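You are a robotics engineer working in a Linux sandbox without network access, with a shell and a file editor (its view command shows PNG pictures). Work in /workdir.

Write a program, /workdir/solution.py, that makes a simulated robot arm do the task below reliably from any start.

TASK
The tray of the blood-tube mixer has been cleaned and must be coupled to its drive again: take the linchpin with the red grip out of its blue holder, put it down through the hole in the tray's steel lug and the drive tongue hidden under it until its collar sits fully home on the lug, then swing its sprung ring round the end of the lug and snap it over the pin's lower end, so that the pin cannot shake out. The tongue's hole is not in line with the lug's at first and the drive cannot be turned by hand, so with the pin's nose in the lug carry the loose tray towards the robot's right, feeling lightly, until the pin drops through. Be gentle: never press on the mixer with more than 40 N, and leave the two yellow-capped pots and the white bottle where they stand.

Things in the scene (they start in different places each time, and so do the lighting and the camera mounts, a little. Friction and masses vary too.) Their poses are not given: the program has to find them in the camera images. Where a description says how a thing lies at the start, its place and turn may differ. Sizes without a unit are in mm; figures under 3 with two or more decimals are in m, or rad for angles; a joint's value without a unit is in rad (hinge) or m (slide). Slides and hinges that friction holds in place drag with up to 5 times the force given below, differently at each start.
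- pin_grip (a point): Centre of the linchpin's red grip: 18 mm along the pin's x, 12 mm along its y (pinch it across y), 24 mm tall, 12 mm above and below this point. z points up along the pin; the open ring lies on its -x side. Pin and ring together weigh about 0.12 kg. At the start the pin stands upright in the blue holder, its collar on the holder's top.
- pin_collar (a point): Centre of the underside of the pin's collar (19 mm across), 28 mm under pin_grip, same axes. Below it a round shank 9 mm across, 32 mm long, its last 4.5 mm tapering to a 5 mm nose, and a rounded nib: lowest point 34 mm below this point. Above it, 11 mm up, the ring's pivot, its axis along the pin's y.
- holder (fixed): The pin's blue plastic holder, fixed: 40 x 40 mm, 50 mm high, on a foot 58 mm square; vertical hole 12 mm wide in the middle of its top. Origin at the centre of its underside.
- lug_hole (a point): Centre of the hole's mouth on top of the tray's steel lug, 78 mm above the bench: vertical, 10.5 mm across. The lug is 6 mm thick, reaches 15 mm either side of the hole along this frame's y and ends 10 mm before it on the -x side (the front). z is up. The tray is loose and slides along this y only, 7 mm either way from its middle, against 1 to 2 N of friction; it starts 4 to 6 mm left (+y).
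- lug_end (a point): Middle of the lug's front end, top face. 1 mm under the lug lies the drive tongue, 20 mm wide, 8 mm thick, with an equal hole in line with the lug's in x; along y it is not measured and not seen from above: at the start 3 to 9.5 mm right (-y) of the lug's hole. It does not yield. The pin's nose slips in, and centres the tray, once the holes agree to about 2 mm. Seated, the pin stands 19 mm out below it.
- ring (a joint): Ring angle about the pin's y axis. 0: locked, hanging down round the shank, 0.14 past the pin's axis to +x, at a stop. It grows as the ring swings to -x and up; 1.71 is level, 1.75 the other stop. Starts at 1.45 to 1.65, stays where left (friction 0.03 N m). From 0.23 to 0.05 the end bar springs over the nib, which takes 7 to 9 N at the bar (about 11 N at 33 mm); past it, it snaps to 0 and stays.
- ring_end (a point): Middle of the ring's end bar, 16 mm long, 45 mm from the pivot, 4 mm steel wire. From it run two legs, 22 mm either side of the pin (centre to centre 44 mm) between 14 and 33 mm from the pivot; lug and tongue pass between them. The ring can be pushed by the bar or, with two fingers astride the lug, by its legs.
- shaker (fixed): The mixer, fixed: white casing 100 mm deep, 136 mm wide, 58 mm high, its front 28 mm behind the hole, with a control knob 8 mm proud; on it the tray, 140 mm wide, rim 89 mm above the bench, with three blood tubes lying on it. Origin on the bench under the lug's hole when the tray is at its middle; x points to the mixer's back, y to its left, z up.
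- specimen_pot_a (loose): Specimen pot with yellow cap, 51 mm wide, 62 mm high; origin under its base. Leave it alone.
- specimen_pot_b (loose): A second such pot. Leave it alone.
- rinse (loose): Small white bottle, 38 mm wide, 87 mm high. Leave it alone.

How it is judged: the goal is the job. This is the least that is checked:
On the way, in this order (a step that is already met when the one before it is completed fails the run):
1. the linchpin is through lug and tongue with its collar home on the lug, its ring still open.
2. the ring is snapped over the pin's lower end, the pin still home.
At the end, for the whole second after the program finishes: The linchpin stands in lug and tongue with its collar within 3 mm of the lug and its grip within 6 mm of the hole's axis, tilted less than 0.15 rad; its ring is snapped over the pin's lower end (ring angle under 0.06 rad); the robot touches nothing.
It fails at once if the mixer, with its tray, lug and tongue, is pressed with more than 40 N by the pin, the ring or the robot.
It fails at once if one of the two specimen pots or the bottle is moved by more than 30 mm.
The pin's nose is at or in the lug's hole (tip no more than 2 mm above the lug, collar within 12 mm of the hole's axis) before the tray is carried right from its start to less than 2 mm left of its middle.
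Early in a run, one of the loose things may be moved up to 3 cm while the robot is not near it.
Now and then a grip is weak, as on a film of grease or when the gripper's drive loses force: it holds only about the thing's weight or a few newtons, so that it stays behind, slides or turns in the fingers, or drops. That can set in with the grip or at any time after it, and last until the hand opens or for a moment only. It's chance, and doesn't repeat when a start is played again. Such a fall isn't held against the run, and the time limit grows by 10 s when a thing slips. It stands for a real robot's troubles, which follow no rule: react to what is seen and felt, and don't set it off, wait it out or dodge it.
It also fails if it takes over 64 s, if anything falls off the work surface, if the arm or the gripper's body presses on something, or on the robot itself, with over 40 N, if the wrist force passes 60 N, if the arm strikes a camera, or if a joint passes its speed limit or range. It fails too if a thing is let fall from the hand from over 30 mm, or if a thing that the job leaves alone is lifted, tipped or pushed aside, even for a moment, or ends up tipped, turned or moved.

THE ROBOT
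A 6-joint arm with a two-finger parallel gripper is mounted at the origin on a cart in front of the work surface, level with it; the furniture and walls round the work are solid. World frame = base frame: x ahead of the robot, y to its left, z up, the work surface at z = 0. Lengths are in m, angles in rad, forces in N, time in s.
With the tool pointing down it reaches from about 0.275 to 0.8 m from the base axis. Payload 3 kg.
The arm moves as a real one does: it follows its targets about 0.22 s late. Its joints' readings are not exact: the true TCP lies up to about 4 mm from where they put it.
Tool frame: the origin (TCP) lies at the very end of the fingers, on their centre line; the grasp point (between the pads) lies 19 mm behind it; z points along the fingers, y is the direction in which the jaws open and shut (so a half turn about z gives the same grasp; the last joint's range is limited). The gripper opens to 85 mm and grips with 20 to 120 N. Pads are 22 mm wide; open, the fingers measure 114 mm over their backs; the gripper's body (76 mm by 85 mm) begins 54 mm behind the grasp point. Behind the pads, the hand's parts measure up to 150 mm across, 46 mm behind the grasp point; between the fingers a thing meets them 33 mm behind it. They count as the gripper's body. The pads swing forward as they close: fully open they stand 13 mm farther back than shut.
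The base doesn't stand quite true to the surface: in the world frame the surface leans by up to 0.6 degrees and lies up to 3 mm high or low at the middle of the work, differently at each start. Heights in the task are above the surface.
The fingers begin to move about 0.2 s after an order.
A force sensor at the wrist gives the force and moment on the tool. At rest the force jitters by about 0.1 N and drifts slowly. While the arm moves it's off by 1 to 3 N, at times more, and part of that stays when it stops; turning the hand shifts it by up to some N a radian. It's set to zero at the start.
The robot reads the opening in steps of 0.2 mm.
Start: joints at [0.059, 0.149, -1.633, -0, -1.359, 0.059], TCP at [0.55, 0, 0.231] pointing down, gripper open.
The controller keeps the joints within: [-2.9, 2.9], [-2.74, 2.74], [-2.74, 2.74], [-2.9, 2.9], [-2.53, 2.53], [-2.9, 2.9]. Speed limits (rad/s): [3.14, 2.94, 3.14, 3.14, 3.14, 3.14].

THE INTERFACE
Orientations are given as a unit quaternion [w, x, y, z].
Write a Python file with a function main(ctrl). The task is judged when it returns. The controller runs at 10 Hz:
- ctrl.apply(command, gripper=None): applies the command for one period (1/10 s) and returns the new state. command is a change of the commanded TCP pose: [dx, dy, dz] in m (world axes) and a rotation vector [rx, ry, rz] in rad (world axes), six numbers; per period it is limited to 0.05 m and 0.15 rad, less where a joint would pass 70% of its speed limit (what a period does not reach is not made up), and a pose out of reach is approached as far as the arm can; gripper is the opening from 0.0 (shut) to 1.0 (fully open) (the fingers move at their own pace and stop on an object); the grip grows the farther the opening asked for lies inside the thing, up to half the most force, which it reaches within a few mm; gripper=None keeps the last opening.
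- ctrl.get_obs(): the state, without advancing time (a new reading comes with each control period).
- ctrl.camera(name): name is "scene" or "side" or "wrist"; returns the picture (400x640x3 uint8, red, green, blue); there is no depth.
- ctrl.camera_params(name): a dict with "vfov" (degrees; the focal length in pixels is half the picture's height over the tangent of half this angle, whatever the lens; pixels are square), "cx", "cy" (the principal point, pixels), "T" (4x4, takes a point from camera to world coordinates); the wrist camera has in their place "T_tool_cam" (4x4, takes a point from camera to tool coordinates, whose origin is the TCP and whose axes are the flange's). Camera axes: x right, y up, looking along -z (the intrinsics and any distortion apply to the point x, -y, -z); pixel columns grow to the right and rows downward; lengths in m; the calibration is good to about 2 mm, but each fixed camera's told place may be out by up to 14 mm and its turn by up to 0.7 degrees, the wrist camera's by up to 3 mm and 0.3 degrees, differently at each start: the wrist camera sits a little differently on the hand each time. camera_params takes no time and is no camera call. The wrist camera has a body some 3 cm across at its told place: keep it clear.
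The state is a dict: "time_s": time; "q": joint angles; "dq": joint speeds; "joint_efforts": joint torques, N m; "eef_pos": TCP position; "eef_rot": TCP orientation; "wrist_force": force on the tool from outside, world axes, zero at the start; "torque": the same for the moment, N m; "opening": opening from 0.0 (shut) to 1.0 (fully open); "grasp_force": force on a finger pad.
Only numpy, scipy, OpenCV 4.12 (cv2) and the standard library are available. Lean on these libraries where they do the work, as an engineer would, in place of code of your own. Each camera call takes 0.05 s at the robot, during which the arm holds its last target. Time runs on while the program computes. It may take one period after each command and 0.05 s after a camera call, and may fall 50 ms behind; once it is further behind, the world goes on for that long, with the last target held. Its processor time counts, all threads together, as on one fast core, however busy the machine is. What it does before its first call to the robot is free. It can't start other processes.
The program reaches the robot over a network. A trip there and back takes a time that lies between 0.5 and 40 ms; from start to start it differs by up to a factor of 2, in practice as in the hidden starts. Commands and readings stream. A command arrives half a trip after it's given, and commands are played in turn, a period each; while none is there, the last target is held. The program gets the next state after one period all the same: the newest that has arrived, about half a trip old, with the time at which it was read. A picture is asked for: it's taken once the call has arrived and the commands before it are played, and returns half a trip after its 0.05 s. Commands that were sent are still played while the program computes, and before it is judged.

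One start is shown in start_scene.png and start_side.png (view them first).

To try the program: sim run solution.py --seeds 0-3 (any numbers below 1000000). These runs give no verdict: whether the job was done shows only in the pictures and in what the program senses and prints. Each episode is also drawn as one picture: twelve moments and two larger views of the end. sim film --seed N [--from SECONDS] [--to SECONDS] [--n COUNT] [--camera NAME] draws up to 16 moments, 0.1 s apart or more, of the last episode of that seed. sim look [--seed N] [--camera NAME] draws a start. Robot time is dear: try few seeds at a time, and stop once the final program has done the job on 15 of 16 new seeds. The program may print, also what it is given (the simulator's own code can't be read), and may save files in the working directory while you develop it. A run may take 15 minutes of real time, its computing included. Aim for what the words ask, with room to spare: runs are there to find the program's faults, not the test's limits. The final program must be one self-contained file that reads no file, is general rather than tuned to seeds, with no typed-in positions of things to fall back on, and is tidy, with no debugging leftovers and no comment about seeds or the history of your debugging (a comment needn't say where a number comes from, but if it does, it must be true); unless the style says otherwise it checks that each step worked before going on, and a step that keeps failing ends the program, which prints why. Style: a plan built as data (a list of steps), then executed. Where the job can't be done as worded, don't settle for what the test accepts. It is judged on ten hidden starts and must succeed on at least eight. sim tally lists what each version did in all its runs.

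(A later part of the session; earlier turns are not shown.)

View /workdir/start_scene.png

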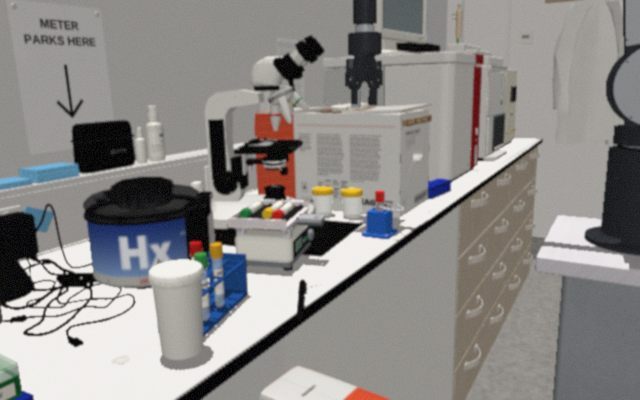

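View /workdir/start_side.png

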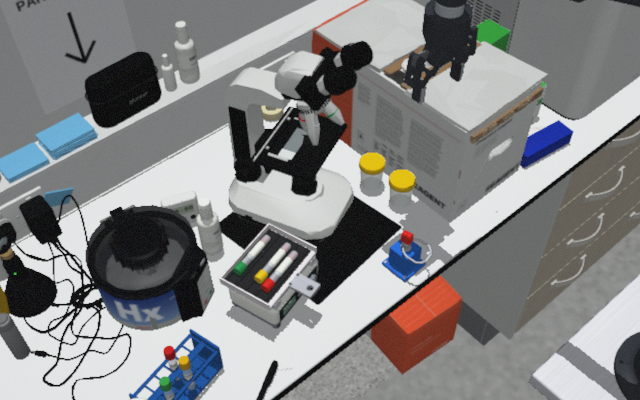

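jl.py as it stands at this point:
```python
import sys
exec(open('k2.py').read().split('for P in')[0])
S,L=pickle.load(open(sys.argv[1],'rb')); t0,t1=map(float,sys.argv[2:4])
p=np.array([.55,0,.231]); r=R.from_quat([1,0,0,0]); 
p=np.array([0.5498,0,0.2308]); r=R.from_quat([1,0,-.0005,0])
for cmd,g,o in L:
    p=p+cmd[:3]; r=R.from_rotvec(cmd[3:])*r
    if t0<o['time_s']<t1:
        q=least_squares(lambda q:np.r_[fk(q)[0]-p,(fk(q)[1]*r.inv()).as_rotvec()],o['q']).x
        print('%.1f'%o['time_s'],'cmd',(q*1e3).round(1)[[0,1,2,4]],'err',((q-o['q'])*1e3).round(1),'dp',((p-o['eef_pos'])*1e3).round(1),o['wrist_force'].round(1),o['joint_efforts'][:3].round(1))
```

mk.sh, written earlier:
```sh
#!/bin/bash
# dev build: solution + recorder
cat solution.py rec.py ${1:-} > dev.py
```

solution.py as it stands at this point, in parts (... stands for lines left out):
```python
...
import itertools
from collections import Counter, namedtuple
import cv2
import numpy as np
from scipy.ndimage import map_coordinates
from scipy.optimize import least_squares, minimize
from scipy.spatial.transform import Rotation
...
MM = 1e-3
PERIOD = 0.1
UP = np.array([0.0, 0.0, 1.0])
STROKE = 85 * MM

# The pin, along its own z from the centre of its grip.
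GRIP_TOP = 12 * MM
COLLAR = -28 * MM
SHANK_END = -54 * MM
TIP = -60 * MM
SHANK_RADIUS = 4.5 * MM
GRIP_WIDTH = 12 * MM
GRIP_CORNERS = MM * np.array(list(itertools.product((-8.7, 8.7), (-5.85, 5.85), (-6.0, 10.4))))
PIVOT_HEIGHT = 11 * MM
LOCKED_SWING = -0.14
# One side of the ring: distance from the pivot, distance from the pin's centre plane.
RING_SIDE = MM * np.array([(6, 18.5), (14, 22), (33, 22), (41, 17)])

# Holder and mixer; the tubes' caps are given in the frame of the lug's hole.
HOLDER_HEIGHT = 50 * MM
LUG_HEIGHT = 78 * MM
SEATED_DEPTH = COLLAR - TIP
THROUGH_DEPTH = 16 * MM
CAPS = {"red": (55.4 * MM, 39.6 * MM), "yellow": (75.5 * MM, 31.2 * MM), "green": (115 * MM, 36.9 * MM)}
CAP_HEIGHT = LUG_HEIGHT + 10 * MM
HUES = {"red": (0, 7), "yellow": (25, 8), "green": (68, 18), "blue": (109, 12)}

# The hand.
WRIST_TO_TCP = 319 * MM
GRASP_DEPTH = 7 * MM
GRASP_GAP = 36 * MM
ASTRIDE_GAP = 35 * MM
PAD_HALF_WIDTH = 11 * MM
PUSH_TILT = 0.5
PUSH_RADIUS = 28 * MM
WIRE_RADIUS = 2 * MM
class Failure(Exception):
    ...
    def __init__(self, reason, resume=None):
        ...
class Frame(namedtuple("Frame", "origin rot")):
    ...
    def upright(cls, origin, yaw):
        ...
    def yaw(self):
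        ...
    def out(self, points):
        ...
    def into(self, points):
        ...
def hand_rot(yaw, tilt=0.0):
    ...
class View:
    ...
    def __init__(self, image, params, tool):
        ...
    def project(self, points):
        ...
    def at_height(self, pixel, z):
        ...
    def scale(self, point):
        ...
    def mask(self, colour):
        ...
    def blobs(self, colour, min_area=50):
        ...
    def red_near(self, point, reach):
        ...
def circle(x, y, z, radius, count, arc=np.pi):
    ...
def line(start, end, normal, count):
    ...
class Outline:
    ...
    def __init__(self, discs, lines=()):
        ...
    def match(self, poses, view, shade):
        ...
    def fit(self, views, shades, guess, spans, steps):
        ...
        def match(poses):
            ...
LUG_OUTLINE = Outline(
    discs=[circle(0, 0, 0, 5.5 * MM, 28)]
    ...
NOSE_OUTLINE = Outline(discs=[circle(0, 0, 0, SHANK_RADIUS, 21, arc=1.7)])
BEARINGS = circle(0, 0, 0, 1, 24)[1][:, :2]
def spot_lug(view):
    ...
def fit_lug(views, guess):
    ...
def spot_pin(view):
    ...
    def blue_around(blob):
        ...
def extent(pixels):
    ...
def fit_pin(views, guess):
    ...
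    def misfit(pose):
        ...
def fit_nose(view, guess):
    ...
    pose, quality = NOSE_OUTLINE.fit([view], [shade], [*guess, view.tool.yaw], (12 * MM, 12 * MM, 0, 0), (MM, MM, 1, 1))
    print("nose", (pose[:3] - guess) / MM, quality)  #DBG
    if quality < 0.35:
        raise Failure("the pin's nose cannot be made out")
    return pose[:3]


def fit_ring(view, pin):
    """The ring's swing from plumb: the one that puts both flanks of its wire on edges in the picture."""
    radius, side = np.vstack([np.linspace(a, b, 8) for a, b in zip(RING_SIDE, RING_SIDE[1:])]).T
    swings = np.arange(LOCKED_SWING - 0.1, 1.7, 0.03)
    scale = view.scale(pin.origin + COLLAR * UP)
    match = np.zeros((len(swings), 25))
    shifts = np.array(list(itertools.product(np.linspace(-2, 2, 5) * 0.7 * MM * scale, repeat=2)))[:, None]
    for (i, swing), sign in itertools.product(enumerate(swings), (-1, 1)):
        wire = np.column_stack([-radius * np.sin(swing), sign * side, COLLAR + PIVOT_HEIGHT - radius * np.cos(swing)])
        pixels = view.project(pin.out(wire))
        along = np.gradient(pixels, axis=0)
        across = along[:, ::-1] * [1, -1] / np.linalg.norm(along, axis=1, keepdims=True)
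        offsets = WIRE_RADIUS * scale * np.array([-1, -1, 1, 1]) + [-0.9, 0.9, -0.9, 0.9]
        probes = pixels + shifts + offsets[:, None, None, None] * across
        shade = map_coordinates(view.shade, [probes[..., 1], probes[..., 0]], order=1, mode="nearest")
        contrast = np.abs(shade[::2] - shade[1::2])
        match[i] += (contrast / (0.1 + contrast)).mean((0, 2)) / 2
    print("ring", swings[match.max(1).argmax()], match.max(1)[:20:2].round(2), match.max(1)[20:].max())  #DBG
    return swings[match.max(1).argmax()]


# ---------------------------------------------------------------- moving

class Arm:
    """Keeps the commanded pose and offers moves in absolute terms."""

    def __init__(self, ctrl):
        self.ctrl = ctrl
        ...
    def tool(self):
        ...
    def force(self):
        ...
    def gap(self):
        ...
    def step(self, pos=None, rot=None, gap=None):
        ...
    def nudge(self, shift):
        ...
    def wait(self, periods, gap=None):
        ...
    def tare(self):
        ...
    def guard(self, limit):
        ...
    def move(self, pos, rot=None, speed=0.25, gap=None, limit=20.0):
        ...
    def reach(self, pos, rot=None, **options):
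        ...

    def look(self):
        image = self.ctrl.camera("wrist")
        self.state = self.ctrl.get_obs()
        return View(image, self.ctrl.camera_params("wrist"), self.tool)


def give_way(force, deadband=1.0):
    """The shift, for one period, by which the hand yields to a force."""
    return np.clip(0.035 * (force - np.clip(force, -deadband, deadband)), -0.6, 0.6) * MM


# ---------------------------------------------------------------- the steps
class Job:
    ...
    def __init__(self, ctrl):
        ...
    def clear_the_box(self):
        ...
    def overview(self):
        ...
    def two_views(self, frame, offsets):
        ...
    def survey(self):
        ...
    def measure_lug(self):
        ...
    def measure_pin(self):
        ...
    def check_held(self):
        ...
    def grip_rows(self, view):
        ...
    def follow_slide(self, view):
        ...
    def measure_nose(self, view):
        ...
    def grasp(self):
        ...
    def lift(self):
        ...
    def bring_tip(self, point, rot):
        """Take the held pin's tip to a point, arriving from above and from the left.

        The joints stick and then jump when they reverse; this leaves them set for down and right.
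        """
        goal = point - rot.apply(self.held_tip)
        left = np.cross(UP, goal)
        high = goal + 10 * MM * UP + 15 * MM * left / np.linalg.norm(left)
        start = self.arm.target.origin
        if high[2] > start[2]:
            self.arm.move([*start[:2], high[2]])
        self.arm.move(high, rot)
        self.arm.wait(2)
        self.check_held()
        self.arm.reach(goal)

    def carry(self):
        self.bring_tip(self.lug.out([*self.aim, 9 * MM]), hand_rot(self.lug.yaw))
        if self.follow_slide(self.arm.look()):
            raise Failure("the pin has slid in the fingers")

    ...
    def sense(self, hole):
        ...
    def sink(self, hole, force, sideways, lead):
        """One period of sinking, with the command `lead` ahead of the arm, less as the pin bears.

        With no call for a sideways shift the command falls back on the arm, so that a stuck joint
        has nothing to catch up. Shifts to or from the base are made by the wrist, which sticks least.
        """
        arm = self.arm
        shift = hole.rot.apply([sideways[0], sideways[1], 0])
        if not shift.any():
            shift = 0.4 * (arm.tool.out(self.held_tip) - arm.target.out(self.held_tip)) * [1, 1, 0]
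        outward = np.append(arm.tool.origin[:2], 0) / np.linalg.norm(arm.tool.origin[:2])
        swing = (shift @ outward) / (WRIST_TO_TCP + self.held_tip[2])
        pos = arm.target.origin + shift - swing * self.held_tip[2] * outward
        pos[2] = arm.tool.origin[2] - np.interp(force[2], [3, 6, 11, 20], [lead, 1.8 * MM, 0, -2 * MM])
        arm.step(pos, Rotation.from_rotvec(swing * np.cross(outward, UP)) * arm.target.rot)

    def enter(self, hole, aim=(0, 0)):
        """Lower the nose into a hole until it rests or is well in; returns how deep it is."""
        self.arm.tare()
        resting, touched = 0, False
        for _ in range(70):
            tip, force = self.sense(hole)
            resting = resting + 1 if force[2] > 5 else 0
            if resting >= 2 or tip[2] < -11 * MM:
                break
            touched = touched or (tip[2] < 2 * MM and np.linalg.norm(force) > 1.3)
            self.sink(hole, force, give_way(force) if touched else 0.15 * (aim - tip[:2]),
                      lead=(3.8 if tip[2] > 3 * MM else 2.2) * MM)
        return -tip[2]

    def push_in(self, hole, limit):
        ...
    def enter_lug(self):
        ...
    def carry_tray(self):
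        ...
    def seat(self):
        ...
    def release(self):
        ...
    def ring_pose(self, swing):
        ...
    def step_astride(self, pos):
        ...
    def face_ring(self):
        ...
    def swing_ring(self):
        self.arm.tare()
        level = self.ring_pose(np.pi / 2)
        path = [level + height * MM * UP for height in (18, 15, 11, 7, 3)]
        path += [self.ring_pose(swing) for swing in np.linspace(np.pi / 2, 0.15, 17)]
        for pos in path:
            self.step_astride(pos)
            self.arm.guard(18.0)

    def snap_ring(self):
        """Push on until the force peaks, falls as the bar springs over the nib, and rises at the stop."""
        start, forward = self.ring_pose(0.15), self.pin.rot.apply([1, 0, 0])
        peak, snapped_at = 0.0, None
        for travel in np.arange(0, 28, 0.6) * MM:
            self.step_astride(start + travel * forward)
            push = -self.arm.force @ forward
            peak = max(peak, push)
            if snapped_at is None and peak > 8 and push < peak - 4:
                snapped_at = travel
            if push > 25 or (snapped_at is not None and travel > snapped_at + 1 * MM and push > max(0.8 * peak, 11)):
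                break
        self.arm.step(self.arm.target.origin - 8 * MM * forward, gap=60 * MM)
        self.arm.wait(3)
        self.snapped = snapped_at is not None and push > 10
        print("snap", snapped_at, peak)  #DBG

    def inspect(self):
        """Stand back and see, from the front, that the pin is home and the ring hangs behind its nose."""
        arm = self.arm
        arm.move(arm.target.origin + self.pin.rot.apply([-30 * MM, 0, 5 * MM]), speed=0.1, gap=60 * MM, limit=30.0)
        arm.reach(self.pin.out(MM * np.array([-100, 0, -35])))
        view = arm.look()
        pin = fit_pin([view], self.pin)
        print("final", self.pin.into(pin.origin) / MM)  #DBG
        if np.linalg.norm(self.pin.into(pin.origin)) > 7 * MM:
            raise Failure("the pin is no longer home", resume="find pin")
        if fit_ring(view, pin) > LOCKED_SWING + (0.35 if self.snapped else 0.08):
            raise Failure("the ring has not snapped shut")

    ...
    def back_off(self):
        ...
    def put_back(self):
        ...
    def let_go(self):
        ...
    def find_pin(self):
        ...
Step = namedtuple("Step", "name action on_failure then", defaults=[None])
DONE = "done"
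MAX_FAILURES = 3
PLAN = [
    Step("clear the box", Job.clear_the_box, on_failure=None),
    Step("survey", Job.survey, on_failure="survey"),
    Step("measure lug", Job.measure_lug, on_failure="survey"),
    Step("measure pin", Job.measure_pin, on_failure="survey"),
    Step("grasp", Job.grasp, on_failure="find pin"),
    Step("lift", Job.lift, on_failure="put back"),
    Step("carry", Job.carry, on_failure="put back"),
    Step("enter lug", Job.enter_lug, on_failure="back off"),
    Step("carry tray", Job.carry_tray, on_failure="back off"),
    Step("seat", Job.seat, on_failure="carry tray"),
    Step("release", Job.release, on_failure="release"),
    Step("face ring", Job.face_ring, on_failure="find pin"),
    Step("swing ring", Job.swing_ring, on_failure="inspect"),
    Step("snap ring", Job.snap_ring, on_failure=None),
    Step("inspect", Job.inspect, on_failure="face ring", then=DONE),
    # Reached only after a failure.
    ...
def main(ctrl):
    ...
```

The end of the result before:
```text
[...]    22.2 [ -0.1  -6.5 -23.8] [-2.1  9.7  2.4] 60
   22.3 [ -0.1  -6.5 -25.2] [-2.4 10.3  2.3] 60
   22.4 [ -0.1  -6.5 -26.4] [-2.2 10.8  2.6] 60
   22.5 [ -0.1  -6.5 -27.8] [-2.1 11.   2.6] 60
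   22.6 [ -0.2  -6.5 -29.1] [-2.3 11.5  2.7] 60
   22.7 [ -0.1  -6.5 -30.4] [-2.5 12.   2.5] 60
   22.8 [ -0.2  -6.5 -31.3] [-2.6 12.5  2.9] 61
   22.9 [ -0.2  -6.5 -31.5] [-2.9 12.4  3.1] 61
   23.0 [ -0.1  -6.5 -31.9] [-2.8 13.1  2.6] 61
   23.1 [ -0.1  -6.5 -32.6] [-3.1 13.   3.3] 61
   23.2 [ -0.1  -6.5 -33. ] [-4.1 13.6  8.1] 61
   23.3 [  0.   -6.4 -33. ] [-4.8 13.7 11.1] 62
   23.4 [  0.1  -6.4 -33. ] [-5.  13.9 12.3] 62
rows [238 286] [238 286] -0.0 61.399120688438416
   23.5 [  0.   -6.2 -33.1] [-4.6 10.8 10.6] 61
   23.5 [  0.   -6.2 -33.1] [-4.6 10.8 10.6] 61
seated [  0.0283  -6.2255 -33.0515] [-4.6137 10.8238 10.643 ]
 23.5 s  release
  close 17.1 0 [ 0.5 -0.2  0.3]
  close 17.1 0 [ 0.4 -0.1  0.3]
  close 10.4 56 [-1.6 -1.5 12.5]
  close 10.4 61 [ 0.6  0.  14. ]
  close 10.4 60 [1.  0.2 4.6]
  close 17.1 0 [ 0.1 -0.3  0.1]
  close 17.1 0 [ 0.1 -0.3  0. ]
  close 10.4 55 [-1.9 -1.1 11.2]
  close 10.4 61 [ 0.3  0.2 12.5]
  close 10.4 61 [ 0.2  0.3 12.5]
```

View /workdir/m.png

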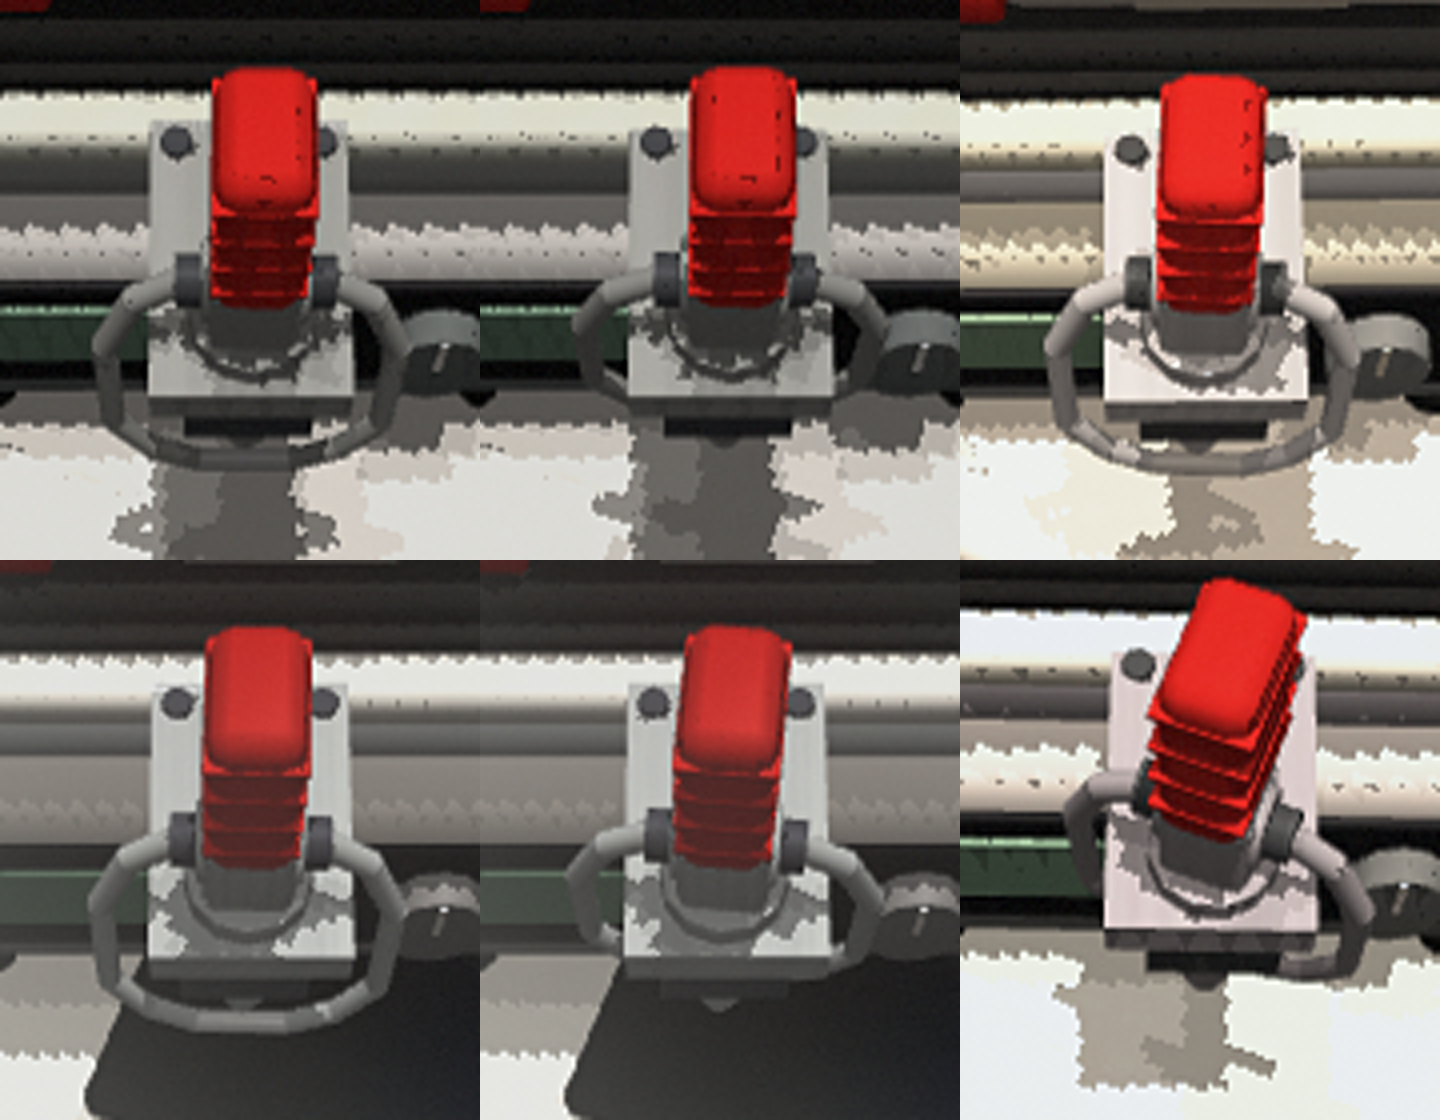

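```bash
cd /workdir; python3 jl.py d/r220658_45.pkl 13.4 18.7 | cut -c1-13,42- | awk 'NR%2'; echo;  python3 jl.py d/r220654_28.pkl 13.4 18.7 | cut -c1-13,42-| awk 'NR%2'
cat > g.py <<'E'
import pickle,glob,numpy as np,itertools
import solution as s
from scipy.spatial.transform import Rotation as R
from scipy.optimize import least_squares
np.set_printoptions(precision=2,suppress=True,linewidth=160)
def V(x): return s.View(x[2],x[0],s.Frame(x[1]['eef_pos'],R.from_quat(x[1]['eef_rot'],scalar_first=True)))
def load(f): return [V(x) for x in pickle.load(open(f,'rb'))[0]]
E
python3 - <<'E'
exec(open('g.py').read())
s.print=lambda *a:None
obs=[]
for f in ['d/r220658_45.pkl','d/r220663_74.pkl','d/r220654_28.pkl','d/r220551_50.pkl','d/r220529_60.pkl']:
    W=load(f); l=s.fit_lug(W[1:3],s.fit_lug(W[:1],s.spot_lug(W[0]))); p=s.fit_pin(W[3:5],s.fit_pin(W[:1],s.spot_pin(W[0])))
    obs.append((p,[W[3],W[4]]))
    q=s.Frame(l.out([0,-.005,.028]),l.rot); obs.append((s.fit_pin(W[-1:],q),W[-1:])); obs.append((s.fit_pin(W[-2:-1],q),W[-2:-1]))
O=[(p,[(v,s.extent(v.red_near(p.origin,.018))+.3) for v in vs]) for p,vs in obs]
def model(m): return 1e-3*np.array(list(itertools.product((-m[0],m[0]),(-m[1],m[1]),(m[2],m[3])))+list(itertools.product((-m[4],m[4]),(-m[5],m[5]),(11.6,))))
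def res(x):
    r=[]
    for i,(p,vs) in enumerate(O):
        d=x[6+4*i:10+4*i]; F=s.Frame.upright(p.origin+d[:3]*1e-3,p.yaw+d[3])
        r+=[s.extent(v.project(F.out(model(x[:6]))))-e for v,e in vs]+[[.05*d[2]]]
    return np.concatenate(r)
r=least_squares(res,np.r_[9,6,-8,8,7.5,4.5,np.zeros(4*len(O))]); print(r.x[:6],r.fun.std()); print(r.x[6:].reshape(-1,4))
E
```

```text
13.5 cmd [  7] err [ 94.7 100.7 108.7   0.9 -12.7  82.2] dp [ 0.6 65.  -2.7] [ 0.4 -1.2 -1.8] [18.2 13.1 36.5]
13.7 cmd [  7] err [ 78.9 101.5 114.8   0.9 -18.5  68.2] dp [ 0.1 60.4 -3.2] [-0.3 -0.9 -2. ] [15.5  7.  34.4]
13.9 cmd [  7] err [ 47.7  71.   82.4   0.8 -16.1  41.5] dp [-0.4 39.6 -2.9] [-0.6  0.3 -3.1] [12.3 -4.9 30.9]
14.1 cmd [  8] err [14.1 23.3 25.5  0.8 -5.9 13. ] dp [-0.8 11.8 -2. ] [-0.4  0.8 -0.9] [  9.8 -15.7  27.1]
14.3 cmd [  7] err [-3.7  7.1  2.4  0.9  3.5 -3.7] dp [ 2.2 -0.5 -3.2] [-0.3  0.1 -1. ] [ 10.4 -11.9  30.3]
14.5 cmd [  7] err [-22.6   8.7  -7.2   0.9  17.7 -20.3] dp [ 9.6 -9.3 -8.8] [-1.1  0.2 -1.4] [-16.3  -7.   24.6]
14.7 cmd [  7] err [-9.9  2.6 -7.2  0.9  6.  -6.4] dp [ 2.4 -5.6 -5.1] [-0.1  0.2 -1.1] [-11.2 -11.    8.6]
14.9 cmd [  7] err [-2.2  1.1 -3.3  0.9  1.7 -1.7] dp [-0.2 -1.6 -2.3] [-0.1 -0.1 -0.9] [-11.4  -9.7   9.2]
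15.1 cmd [  7] err [-0.5  0.9 -1.   0.9  0.4 -0.6] dp [-0.4 -0.3 -1.1] [ 0.1  0.  -0.9] [-11.8  -9.4   8.7]
15.4 cmd [  7] err [-0.2  0.8 -0.2  0.9 -0.  -0.3] dp [-0.3 -0.  -0.7] [ 0.   0.  -1.1] [-11.9  -9.3   8.6]
15.6 cmd [  7] err [ 0.   3.1 -2.5  0.9  4.1 -0.1] dp [-0.5  0.  -3.2] [-0.4 -0.  -0.9] [-11.8  -7.7   7.9]
15.8 cmd [  7] err [ 0.2  2.9 -2.   0.9  4.  -0. ] dp [-0.4  0.2 -2.8] [ 0.  -0.  -1.1] [-11.4  -9.6   8.6]
16.0 cmd [  7] err [ 0.3  2.8 -2.   0.9  3.7  0.1] dp [-0.5  0.2 -2.7] [-0.5 -0.2 -1. ] [-10.6  -9.1   8.5]
16.2 cmd [  7] err [ 0.5  2.9 -2.   0.9  4.   0.3] dp [-0.6  0.3 -2.8] [-0.6  0.4 -0.7] [-9.6 -9.2  8.5]
16.4 cmd [  7] err [ 0.7  1.6 -0.8  0.9  1.7  0.5] dp [-0.6  0.5 -1.5] [-0.2  0.  -1.5] [ -8.2 -10.2   8.8]
16.6 cmd [  7] err [ 0.8  1.9 -1.   0.9  1.8  0.6] dp [-0.7  0.5 -1.7] [ 0.   0.2 -1. ] [-6.6 -9.   8.4]
16.8 cmd [  7] err [ 1.   1.9 -1.   0.9  1.9  0.8] dp [-0.8  0.6 -1.7] [-0.  -0.  -1.5] [-4.5 -9.4  8.4]
17.0 cmd [  7] err [ 1.   1.9 -1.  -0.5  2.   0.9] dp [-0.5  0.3 -1.6] [-0.1  0.  -1.3] [-2.3 -9.4  8.4]
17.2 cmd [  7] err [ 1.   1.9 -1.  -0.5  2.1  0.1] dp [-0.4  0.3 -1.7] [-0.1 -0.3 -1. ] [-0.2 -9.4  8.3]
17.4 cmd [  7] err [ 0.9  1.9 -1.  -0.5  2.   0. ] dp [-0.4  0.3 -1.6] [-0.  -0.  -0.9] [ 1.7 -9.4  8.4]
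17.6 cmd [  7] err [ 0.8  1.9 -0.9 -0.5  2.  -0.1] dp [-0.4  0.2 -1.6] [-0.   0.1 -1.4] [ 3.6 -9.4  8.4]
17.8 cmd [  7] err [ 0.8  2.  -1.  -0.5  2.1 -0.8] dp [-0.3  0.2 -1.7] [ 0.1  0.2 -1.2] [ 5.2 -9.4  8.4]
18.0 cmd [  7] err [ 0.7  1.9 -0.9 -0.5  2.  -0.8] dp [-0.3  0.1 -1.6] [ 0.2  0.1 -1.2] [ 6.8 -9.5  8.4]
18.2 cmd [  7] err [ 0.6  1.9 -0.9 -0.5  2.  -0.9] dp [-0.3  0.1 -1.6] [-0.1  0.3 -1.1] [ 8.2 -9.5  8.3]
18.4 cmd [  7] err [ 0.4  2.2 -1.4 -0.5  2.5 -1.1] dp [-0.3 -0.  -2. ] [-1.  -0.8  4.2] [ 9.4 -6.7  6.1]
18.6 cmd [  7] err [-0.4  0.7 -0.4 -0.4 -1.  -1.9] dp [-0.3 -0.7 -0.6] [-1.6 -1.7  7.9] [ 9.4 -5.2  4.6]

13.5 cmd [  5] err [ 77.   46.6  54.2   0.6 -13.3  56.3] dp [-4.5 46.2  0. ] [-0.3 -0.4 -2.4] [21.8  1.8 35.9]
13.7 cmd [  6] err [ 89.   71.4  74.3   0.6 -13.   64.4] dp [-6.2 56.5 -5.1] [-0.2 -0.6 -1.7] [18.7  7.2 34.8]
13.9 cmd [  6] err [31.3 31.6 28.6  0.5 -5.5 24.1] dp [-3.2 20.1 -4.7] [-0.2  0.4 -0.6] [ 9.  -7.5 28. ]
14.1 cmd [  6] err [-1.8  9.3  2.8  0.5  3.7 -1.7] dp [ 1.5  0.1 -4.1] [-0.6  0.6 -1.4] [  9.3 -10.9  30.3]
14.3 cmd [  6] err [-22.8   9.7  -7.1   0.5  18.2 -21.7] dp [  7.8 -10.4  -9. ] [-0.3 -0.  -1.7] [-16.   -4.3  25.6]
14.5 cmd [  6] err [-10.4   3.   -7.    0.6   6.4  -6.9] dp [ 1.6 -6.  -5.1] [-0.1 -0.1 -1.9] [-11.3  -8.6   9.9]
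14.7 cmd [  6] err [-2.2  1.2 -3.7  0.5  1.8 -1.7] dp [-0.6 -1.8 -2.5] [ 0.2 -0.3 -1.3] [-11.4  -7.2   9.2]
14.9 cmd [  6] err [-0.4  0.9 -1.1  0.6  0.4 -0.5] dp [-0.5 -0.3 -1.1] [-0.2  0.2 -1.4] [-11.8  -6.9   8.8]
15.2 cmd [  6] err [-0.   0.8 -0.2  0.5 -0.1 -0.1] dp [-0.3  0.  -0.6] [-0.1  0.2 -1.3] [-11.9  -6.8   8.7]
15.4 cmd [  6] err [ 0.2  3.5 -2.5  0.6  4.5  0.1] dp [-0.5  0.1 -3.3] [-0.2 -0.  -1.6] [-11.8  -4.8   7.9]
15.6 cmd [  6] err [ 0.3  3.  -2.   0.6  4.1  0.2] dp [-0.4  0.2 -2.8] [-0.1  0.1 -1.3] [-11.4  -7.2   8.8]
15.8 cmd [  6] err [ 0.5  3.1 -2.1  0.6  3.9  0.4] dp [-0.5  0.3 -2.8] [-0.3  0.1 -1.2] [-10.7  -6.5   8.4]
16.0 cmd [  6] err [ 0.6  3.2 -2.1  0.6  4.1  0.5] dp [-0.5  0.4 -2.9] [ 0.1  0.3 -1.4] [-9.6 -6.7  8.5]
16.2 cmd [  6] err [ 0.8  1.5 -0.6  0.6  1.   0.7] dp [-0.6  0.5 -1.2] [-0.4  0.2 -1.5] [-8.3 -6.9  8.6]
16.4 cmd [  6] err [ 1.   2.2 -1.3  0.6  2.7  0.8] dp [-0.6  0.6 -2. ] [-0.1  0.2 -1.2] [-6.5 -6.5  8.3]
16.6 cmd [  6] err [ 1.1  1.9 -0.9  0.6  1.7  1. ] dp [-0.7  0.6 -1.6] [-0.   0.1 -1.7] [-4.5 -7.1  8.5]
16.8 cmd [  6] err [ 1.3  2.1 -1.   0.6  2.1  1.2] dp [-0.7  0.7 -1.8] [-0.4 -0.2 -1.3] [-2.2 -6.7  8.4]
17.0 cmd [  6] err [ 1.5  2.  -0.9  0.6  2.   0.7] dp [-0.7  0.8 -1.7] [-0.  -0.2 -1.7] [ 0.3 -7.   8.5]
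17.2 cmd [  6] err [ 1.5  2.1 -1.  -0.8  2.1  0. ] dp [-0.5  0.5 -1.7] [-0.1 -0.1 -1.4] [ 3.3 -6.8  8.4]
17.4 cmd [  6] err [ 1.4  2.1 -1.  -0.8  2.1 -0.1] dp [-0.5  0.5 -1.7] [-0.2 -0.1 -1.6] [ 6.  -6.9  8.4]
17.6 cmd [  6] err [ 1.3  2.1 -1.  -0.8  2.2 -0.1] dp [-0.4  0.4 -1.7] [-0.1 -0.1 -1.1] [ 8.6 -6.9  8.3]
17.8 cmd [  6] err [ 1.3  2.1 -1.  -0.8  2.2 -0.2] dp [-0.4  0.4 -1.7] [-0.  -0.1 -0.9] [11.1 -6.9  8.4]
18.0 cmd [  6] err [ 1.2  2.2 -1.  -0.8  2.2 -0.3] dp [-0.4  0.3 -1.7] [-0.   0.3 -1.2] [13.4 -7.   8.4]
18.2 cmd [  6] err [ 0.8  2.3 -1.2 -0.7  2.3 -0.4] dp [-0.4  0.1 -1.9] [-0.1 -0.5  3.2] [12.7 -5.1  7.2]
18.4 cmd [  6] err [-0.3  1.2 -0.7 -0.7  0.4 -0.7] dp [-0.2 -0.5 -1.1] [-0.5 -2.5  8.8] [12.7 -2.3  5.2]
18.7 cmd [  6] err [-2.   0.4 -0.1 -0.7 -1.4 -2.4] dp [ 0.3 -1.4 -0.3] [-0.5 -2.8  8.8] [11.  -6.2  6.6]
[ 8.77  6.08 -8.71  8.61  7.46  3.36] 0.3701461297414321
[[-0.1  -0.04  1.54 -0.01]
 [ 1.86  0.49 -0.53 -0.01]
 [ 0.18  0.03  1.31 -0.01]
 [-0.1   0.03  1.53  0.01]
 [ 1.89  0.86 -0.75 -0.01]
 [ 0.41  0.15  0.21  0.  ]
 [-0.09 -0.05  1.52 -0.  ]
 [ 1.99  0.93 -0.85  0.  ]
 [ 0.2   0.07  1.2   0.01]
 [-0.1  -0.05  1.53  0.  ]
 [ 1.67  0.54 -0.22  0.  ]
 [ 0.13  0.03  1.5  -0.01]
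 [-0.08 -0.06  1.53  0.01]
 [ 1.98  0.62 -0.65 -0.01]
 [ 0.07  0.02  1.73 -0.01]]
```

```bash
cd /workdir; python3 jl.py d/r220654_28.pkl 19.8 24.3 | cut -c1-4,42-
```

```text
19.9] err [-12.4   0.5   0.1  -0.6  -2.7  -5.7] dp [ 3.2 -6.7 -0.3] [-0.4 -2.7  8.7] [-13.3  -8.1   8. ]
20.0] err [-12.8   0.5   0.1  -0.7  -2.7  -5.7] dp [ 3.3 -6.9 -0.3] [-1.6 -0.5  8.6] [-11.9  -8.1   8. ]
20.1] err [-12.9   0.6   0.1  -0.8  -2.8  -5.7] dp [ 3.3 -7.1 -0.3] [-1.6  1.   7.6] [-13.   -8.    8.1]
20.2] err [-13.1   1.   -0.2  -0.8  -2.2  -5.7] dp [ 3.3 -7.1 -0.7] [-1.   1.3  6.6] [-13.1  -7.6   8.1]
20.3] err [-13.2   1.4  -0.5  -0.8  -1.6  -5.7] dp [ 3.3 -7.2 -1. ] [-1.9  1.8  5.4] [-13.4  -6.6   7.8]
20.4] err [-13.3   1.9  -0.8  -0.8  -0.8  -5.7] dp [ 3.4 -7.3 -1.5] [-2.5  1.8  4.1] [-13.5  -5.    7.2]
20.5] err [-12.    2.4  -1.2  -0.8   0.1  -4.5] dp [ 3.  -6.6 -1.9] [-1.7  0.3 -1. ] [-14.8  -2.7   6.3]
20.6] err [-2.7  2.9 -1.1 -0.9  3.3  2. ] dp [ 1.  -1.5 -2.2] [-1.3  1.2 -1.1] [-12.6  -5.9   8.9]
20.7] err [ 1.4  2.5 -1.3 -0.9  4.7  3.6] dp [ 0.1  0.8 -2. ] [-0.1  1.2 -0.9] [-10.9  -7.5   8.2]
20.8] err [ 1.2  2.7 -1.6 -0.8  5.   3.1] dp [ 0.   0.6 -2.3] [-0.7  1.  -1.1] [-10.4  -6.8   8. ]
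20.9] err [ 0.7  2.7 -1.6 -0.8  3.5  2.7] dp [-0.2  0.1 -2.3] [-1.8  2.   0.6] [-9.5 -6.1  7.8]
21.0] err [ 0.5  2.8 -1.6 -0.9  3.5  1.3] dp [-0.2  0.  -2.4] [-2.5  2.5  1.5] [-9.3 -5.6  7.4]
21.1] err [-0.4  2.9 -1.6 -0.9  3.4 -0.1] dp [ 0.  -0.5 -2.4] [-3.5  3.4  3.3] [-9.1 -4.6  6.6]
21.2] err [-1.2  2.2 -1.2 -1.   1.9 -1.1] dp [ 0.2 -1.  -1.8] [-3.8  3.9 -0.8] [-10.1  -3.5   6. ]
21.3] err [-1.1  2.4 -1.  -1.   2.7 -0.9] dp [ 0.4 -0.8 -1.9] [-4.4  5.6 -0.3] [-11.8  -7.2   8.4]
21.4] err [-0.8  3.1 -1.5 -1.   4.  -0.6] dp [ 0.4 -0.6 -2.5] [-4.7  5.5  0.1] [-12.4  -6.    7.6]
21.5] err [-0.6  2.9 -1.3 -1.   3.6 -0.4] dp [ 0.3 -0.5 -2.3] [-5.   6.   0.1] [-12.3  -5.9   7.7]
21.6] err [-0.4  2.7 -1.2 -1.1  3.3 -0.1] dp [ 0.2 -0.4 -2.1] [-4.9  6.2 -0. ] [-11.8  -6.4   7.8]
21.7] err [-0.1  5.  -2.8 -1.1  7.4  0.2] dp [ 0.2 -0.2 -4.2] [-5.2  6.5  0.4] [-11.2  -6.    7.7]
21.8] err [ 0.3  4.8 -2.6 -1.1  6.8  0.5] dp [ 0.1 -0.1 -4. ] [-5.5  6.6  0.5] [-10.6  -4.8   7.3]
21.9] err [ 0.5  4.2 -2.1 -1.1  5.8  0.7] dp [ 0.   0.1 -3.4] [-5.4  7.3  0.2] [-9.9 -6.5  7.9]
22.0] err [ 0.9  4.5 -2.3 -1.1  6.3  1.1] dp [-0.1  0.2 -3.6] [-6.   7.3  0.8] [-9.2 -6.4  7.7]
22.1] err [ 1.2  4.6 -2.4 -1.2  6.5  1.5] dp [-0.2  0.4 -3.8] [-6.   7.6  0.5] [-8.3 -5.8  7.5]
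22.2] err [ 1.6  4.5 -2.2 -1.2  6.4  1.8] dp [-0.3  0.6 -3.6] [-6.5  7.8  1. ] [-7.6 -6.   7.6]
22.3] err [ 1.9  4.5 -2.2 -1.2  6.4  1.5] dp [-0.4  0.8 -3.6] [-7.1  8.2  0.9] [-6.7 -6.   7.6]
22.4] err [ 2.4  4.6 -2.3 -1.2  6.5  1.7] dp [-0.5  1.  -3.7] [-7.2  8.7  1.2] [-5.8 -5.9  7.5]
22.5] err [ 2.8  4.6 -2.2 -1.2  6.5  1.8] dp [-0.6  1.2 -3.7] [-7.2  9.   1.2] [-4.8 -5.9  7.5]
22.6] err [ 3.3  4.6 -2.1 -1.2  6.6  1.8] dp [-0.7  1.5 -3.6] [-7.6  9.4  1.3] [-3.7 -5.9  7.5]
22.7] err [ 3.8  1.6 -0.2 -1.2  1.6  1.8] dp [-0.9  1.7 -1. ] [-8.   9.6  1.1] [-2.6 -6.3  7.6]
22.8] err [ 4.3  2.  -0.5 -1.2  2.4  2. ] dp [-1.   2.  -1.4] [-8.3 10.1  1.5] [-1.4 -7.7  7.9]
22.9] err [ 4.9  2.8 -1.  -1.3  3.9  2. ] dp [-1.2  2.3 -2.1] [-8.5  9.8  1.7] [-0.1 -5.5  7.2]
23.0] err [ 5.5  2.5 -0.8 -1.3  3.2  2. ] dp [-1.4  2.5 -1.8] [-8.8 10.5  1.2] [ 1.2 -5.5  7.3]
23.1] err [ 6.1  2.3 -0.6 -1.3  2.9  2.1] dp [-1.5  2.8 -1.6] [-9.  10.3  1.9] [ 2.6 -6.4  7.6]
23.2] err [ 6.7  2.6 -0.9 -1.3  3.4  2.1] dp [-1.7  3.1 -1.9] [-10.1  10.3   6.7] [ 4.  -4.4  6.8]
23.3] err [ 7.3  1.5 -0.3 -1.3  1.5  2.2] dp [-2.   3.4 -1. ] [-10.9  10.1   9.7] [ 5.4 -2.3  6. ]
23.4] err [ 7.9  0.3  0.5 -1.3 -0.7  2.2] dp [-2.2  3.7  0. ] [-11.1  10.2  10.9] [ 6.9 -2.8  6. ]
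23.6] err [-0.   0.2  0.4 -1.1 -0.5 -6. ] dp [ 0.2 -0.2  0.1] [-8.2  6.   8. ] [ 6.2 -8.   7.6]
23.7] err [ 0.   0.2  0.4 -1.1 -0.5 -6. ] dp [ 0.1 -0.2  0.1] [-8.2  6.1  8. ] [-2.6 -8.8  7.8]
23.8] err [ 0.2  0.2  0.4 -0.8 -0.7 -6. ] dp [ 0.  -0.1  0.1] [-0.3  0.7 -0.1] [-6.8 -9.3  7.9]
23.9] err [ 0.2  0.1  0.4 -0.8 -0.7 -3.4] dp [ 0.  -0.   0.1] [-0.2 -0.1 -0.1] [ -6.3 -10.6   8.2]
24.0] err [ 0.3  0.1  0.4 -0.8 -0.7 -1.9] dp [-0.   0.   0.1] [-0.2 -0.2 -0.4] [ -5.7 -11.9   8.4]
24.1] err [ 0.2 -2.7  2.2 -0.8 -5.4 -1.1] dp [ 0.  -0.   2.6] [-0.2 -0.2 -0. ] [ -5.4 -13.7   8.9]
24.2] err [  0.3  -8.5   5.9  -0.8 -14.9  -0.7] dp [ 0.  -0.   7.6] [-0.2 -0.1 -0. ] [ -5.1 -22.7  11.3]
24.3] err [  0.2 -11.3   7.8  -0.8 -19.6  -0.4] dp [ 0.  -0.  10.1] [-0.1 -0.1 -0.1] [ -4.8 -44.1  17.9]
```

```bash
cd /workdir; python3 - <<'E'
exec(open('ed.py').read())
between("GRIP_CORNERS =","PIVOT_HEIGHT",'''GRIP_CORNERS = MM * np.array([*itertools.product((-8.8, 8.8), (-6.1, 6.1), (-8.7, 8.6)),  # ribs
                              *itertools.product((-7.5, 7.5), (-3.4, 3.4), (11.6,))])     # rounded top
''')
rep("GRASP_DEPTH = 7 *","GRASP_DEPTH = 8.5 *"); rep("SHANK_END = -54 *","SHANK_END = -55 *")
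between("# One side of the ring","\n# Holder and",'''# The ring's outer half: distance from the pivot, place across the pin.
RING_ARC = MM * np.array([(26, -22), (33, -22), (41, -17), (45, -8), (45, 8), (41, 17), (33, 22), (26, 22)])
''')
between("def fit_ring","# ---------------------------------------------------------------- moving",'''def ring_showing(view, pin):
    """How clearly, from 0 to 1, the ring's outer half is seen anywhere in front of the pin's nose."""
    radius, side = np.vstack([np.linspace(a, b, 6, endpoint=False) for a, b in zip(RING_ARC, RING_ARC[1:])]).T
    scale = view.scale(pin.out(TIP * UP))
    flanks = WIRE_RADIUS * scale * np.array([-1, -1, 1, 1]) + [-0.9, 0.9, -0.9, 0.9]
    best = 0.0
    for swing, shift in itertools.product(np.arange(0.06, 1.7, 0.015), (-MM, 0, MM)):
        wire = np.column_stack([-radius * np.sin(swing), side + shift, COLLAR + PIVOT_HEIGHT - radius * np.cos(swing)])
        pixels = view.project(pin.out(wire))
        along = np.gradient(pixels, axis=0)
        across = along[:, ::-1] * [1, -1] / np.linalg.norm(along, axis=1, keepdims=True)
        probes = pixels + flanks[:, None, None] * across
        shade = map_coordinates(view.shade, [probes[..., 1], probes[..., 0]], order=1, mode="nearest")
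        contrast = np.abs(shade[::2] - shade[1::2])
        best = max(best, (contrast / (0.05 + contrast)).mean())
    return best


''')
rep('''        if fit_ring(view, pin) > LOCKED_SWING + (0.35 if self.snapped else 0.08):''','''        print("ring", ring_showing(view, pin))  #DBG
        if ring_showing(view, pin) > 0.6:''')
rep('''            self.sink(hole, force, give_way(force) if touched else 0.15 * (aim - tip[:2]),
                      lead=''','''            steer = 0.15 * (aim - tip[:2])
            steer += right * max(0.025 * MM - steer @ right, 0)
            self.sink(hole, force, give_way(force) if touched else steer,
                      lead=''')
rep('''        self.arm.tare()
        resting, touched''','''        self.arm.tare()
        right = hole.rot.apply(-left_of(hole.origin), inverse=True)[:2]
        resting, touched''')
rep('''        """Lower the nose into a hole until it rests or is well in; returns how deep it is."""''','''        """Lower the nose into a hole until it rests or is well in; returns how deep it is.

        The steering always creeps to the right, which keeps the base joint set for that way.
        """''')
rep('''        left = np.cross(UP, goal)
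        high = goal + 10 * MM * UP + 15 * MM * left / np.linalg.norm(left)''','''        high = goal + 10 * MM * UP + 15 * MM * left_of(goal)''')
rep('''outward = np.append(arm.tool.origin[:2], 0) / np.linalg.norm(arm.tool.origin[:2])''','''outward = np.cross(left_of(arm.tool.origin), UP)''')
rep('''def give_way(''','''def left_of(point):
    """The direction in which the base joint carries a point to the left."""
    left = np.cross(UP, point)
    return left / np.linalg.norm(left)


def give_way(''')
rep("self.lug.out([*self.aim, 9 * MM])","self.lug.out([*self.aim, 9 * MM]) + 0.7 * MM * left_of(self.lug.origin)")
rep('''        self.arm.step(self.arm.target.origin - 8 * MM * forward, gap=60 * MM)
        self.arm.wait(3)
''','''        self.arm.nudge(-10 * MM * forward)
''')
rep("[-30 * MM, 0, 5 * MM]), speed=0.1, gap=60 * MM, limit=30.0)","[-30 * MM, 0, 0]), speed=0.1, limit=35.0)")
save()
E
python3 - <<'E'
exec(open('g.py').read())
import time
s.print=lambda *a:None
for f,ii in (('d/r220658_45.pkl',(-3,-1)),('d/r220663_74.pkl',(-1,)),('d/r220654_28.pkl',(-3,-1)),('d/r220551_50.pkl',(-1,)),('d/r220529_60.pkl',(-1,)),('d/r220419_31.pkl',(-1,)),('d/r220425_38.pkl',(-1,)),('d/r220220_76.pkl',(-2,)),('d/r220226_69.pkl',(-2,))):
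    W=load(f); l=s.fit_lug(W[1:3],s.fit_lug(W[:1],s.spot_lug(W[0]))); q=s.Frame(l.out([0,-.005,.028]),l.rot)
    for i in ii:
        p=s.fit_pin([W[i]],q); t=time.time(); print(f,i,q.into(p.origin)*1e3,round(s.ring_showing(W[i],p),3),round(time.time()-t,3))
E
```

```text
d/r220658_45.pkl -3 [-0.64  0.92  0.77] 0.782 0.023
d/r220658_45.pkl -1 [-0.29  1.05  0.69] 0.491 0.022
d/r220663_74.pkl -1 [-0.9  -2.24  0.28] 0.777 0.02
d/r220654_28.pkl -3 [0.11 0.54 0.08] 0.867 0.019
d/r220654_28.pkl -1 [-0.15  1.07  0.35] 0.355 0.019
d/r220551_50.pkl -1 [-0.03  0.25  1.42] 0.388 0.02
d/r220529_60.pkl -1 [-1.7  -1.28  0.81] 0.441 0.019
d/r220419_31.pkl -1 [-1.3  -0.47  0.49] 0.451 0.019
d/r220425_38.pkl -1 [ 0.72 -0.65  0.62] 0.43 0.018
d/r220220_76.pkl -2 [-0.69  0.22  0.33] 0.395 0.019
d/r220226_69.pkl -2 [-0.94 -0.07 -0.07] 0.253 0.021
```

```bash
cd /workdir; python3 - <<'E'
exec(open('ed.py').read())
rep("ring_showing(view, pin) > 0.6:","ring_showing(view, pin) > (0.68 if self.snapped else 0.58):")
rep("[-100, 0, -35]","[-96, 0, -32]")
save()
E
cat > sm.sh <<'E'
grep -E "^seed .*(ran|stop)|peaks|failed|Giving|is home|entered|seated|snap [0-9N]|^ *ring|saved|Error|Trace|nose|carry tray|s  seat" o.txt | sed 's/peaks.*limit)://' | awk '/^seed/{printf "\n%s\n",$0;next}{gsub(/^ +/,""); gsub(/[0-9]{6,}/,"&",$0); printf "%s | ",$0}' | sed -E 's/(\.[0-9]{2})[0-9]+/\1/g'
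E
./mk.sh; sim run dev.py --seeds 10-17 > o.txt; bash sm.sh
```

```text

seed 10: ran (34.03 s, 0.2 s of it while the program computed)
{'wrist_N': 14.44, 'joint_speed': 0.36} | nose [-0.66  0.93  0.    ] 0.66 | entered 7.93 | 18.7 s  carry tray | 21.4 s  seat | seated [  0.32  -7.74 -32.78] [-4.55 -0.40 13.56] | snap 0.01 11.98 | ring 0.40 | The pin is home and its ring is snapped shut. | saved d/r220799_59.pkl | 
seed 11: ran (32.77 s, 0.23 s of it while the program computed)
{'wrist_N': 16.26, 'joint_speed': 0.36} | nose [ 0.60 -1.27    0.    ] 0.67 | entered 10.38 | 19.0 s  carry tray | 20.1 s  seat | seated [  1.29   -2.80 -31.38] [-5.81 -0.89 11.69] | snap 0.01 13.97 | ring 0.40 | The pin is home and its ring is snapped shut. | saved d/r220797_85.pkl | 
seed 12: ran (34.08 s, 0.24 s of it while the program computed)
{'wrist_N': 15.29, 'joint_speed': 0.36} | nose [ 0.77 -0.78  0.    ] 0.67 | entered 8.16 | 19.4 s  carry tray | 22.0 s  seat | seated [  0.71  -7.34 -32.90] [-4.19   0.21 12.88] | snap 0.00 13.59 | ring 0.39 | The pin is home and its ring is snapped shut. | saved d/r220797_15.pkl | 
seed 13: ran (33.27 s, 0.23 s of it while the program computed)
{'wrist_N': 17.51, 'joint_speed': 0.36} | nose [ 0.21  -1.57  0.   ] 0.57 | entered 11.42 | 19.8 s  carry tray | 20.7 s  seat | seated [  0.58  -2.60 -33.83] [-3.77 -0.18 11.72] | snap 0.01 15.47 | ring 0.36 | The pin is home and its ring is snapped shut. | saved d/r220800_94.pkl | 
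seed 14: ran (32.57 s, 0.2 s of it while the program computed)
{'wrist_N': 14.04, 'joint_speed': 0.36} | nose [ 0.85 -0.57  0.    ] 0.52 | entered 7.24 | 18.1 s  carry tray | 20.2 s  seat | seated [  0.71  -5.85 -32.01] [-3.76 -0.35 10.18] | snap 0.01 13.73 | ring 0.39 | The pin is home and its ring is snapped shut. | saved d/r220838_66.pkl | 
seed 15: ran (35.35 s, 0.2 s of it while the program computed)
{'wrist_N': 17.76, 'joint_speed': 0.37} | nose [-0.62  2.06  0.    ] 0.57 | entered 7.96 | 20.1 s  carry tray | 22.7 s  seat | seated [  0.46  -8.47 -32.81] [-4.22 -0.05 12.45] | snap 0.01 16.47 | ring 0.36 | The pin is home and its ring is snapped shut. | saved d/r220842_23.pkl | 
seed 16: ran (33.04 s, 0.19 s of it while the program computed)
{'wrist_N': 14.34, 'joint_speed': 0.36} | nose [-0.20  -0.15  0.    ] 0.47 | entered 6.97 | 17.7 s  carry tray | 20.6 s  seat | seated [  0.34  -8.16 -31.79] [-2.22 -0.76  9.03  ] | snap 0.01 13.29 | ring 0.44 | The pin is home and its ring is snapped shut. | saved d/r220843_60.pkl | 
seed 17: ran (32.59 s, 0.14 s of it while the program computed)
{'wrist_N': 13.95, 'joint_speed': 0.36} | nose [ 1.23 -1.06  0.    ] 0.67 | entered 6.67 | 18.4 s  carry tray | 20.4 s  seat | seated [  3.22  -6.29 -29.25] [-2.09  2.53   8.05] | snap 0.00 13.15 | ring 0.34 | The pin is home and its ring is snapped shut. | saved d/r220848_0.pkl |
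```

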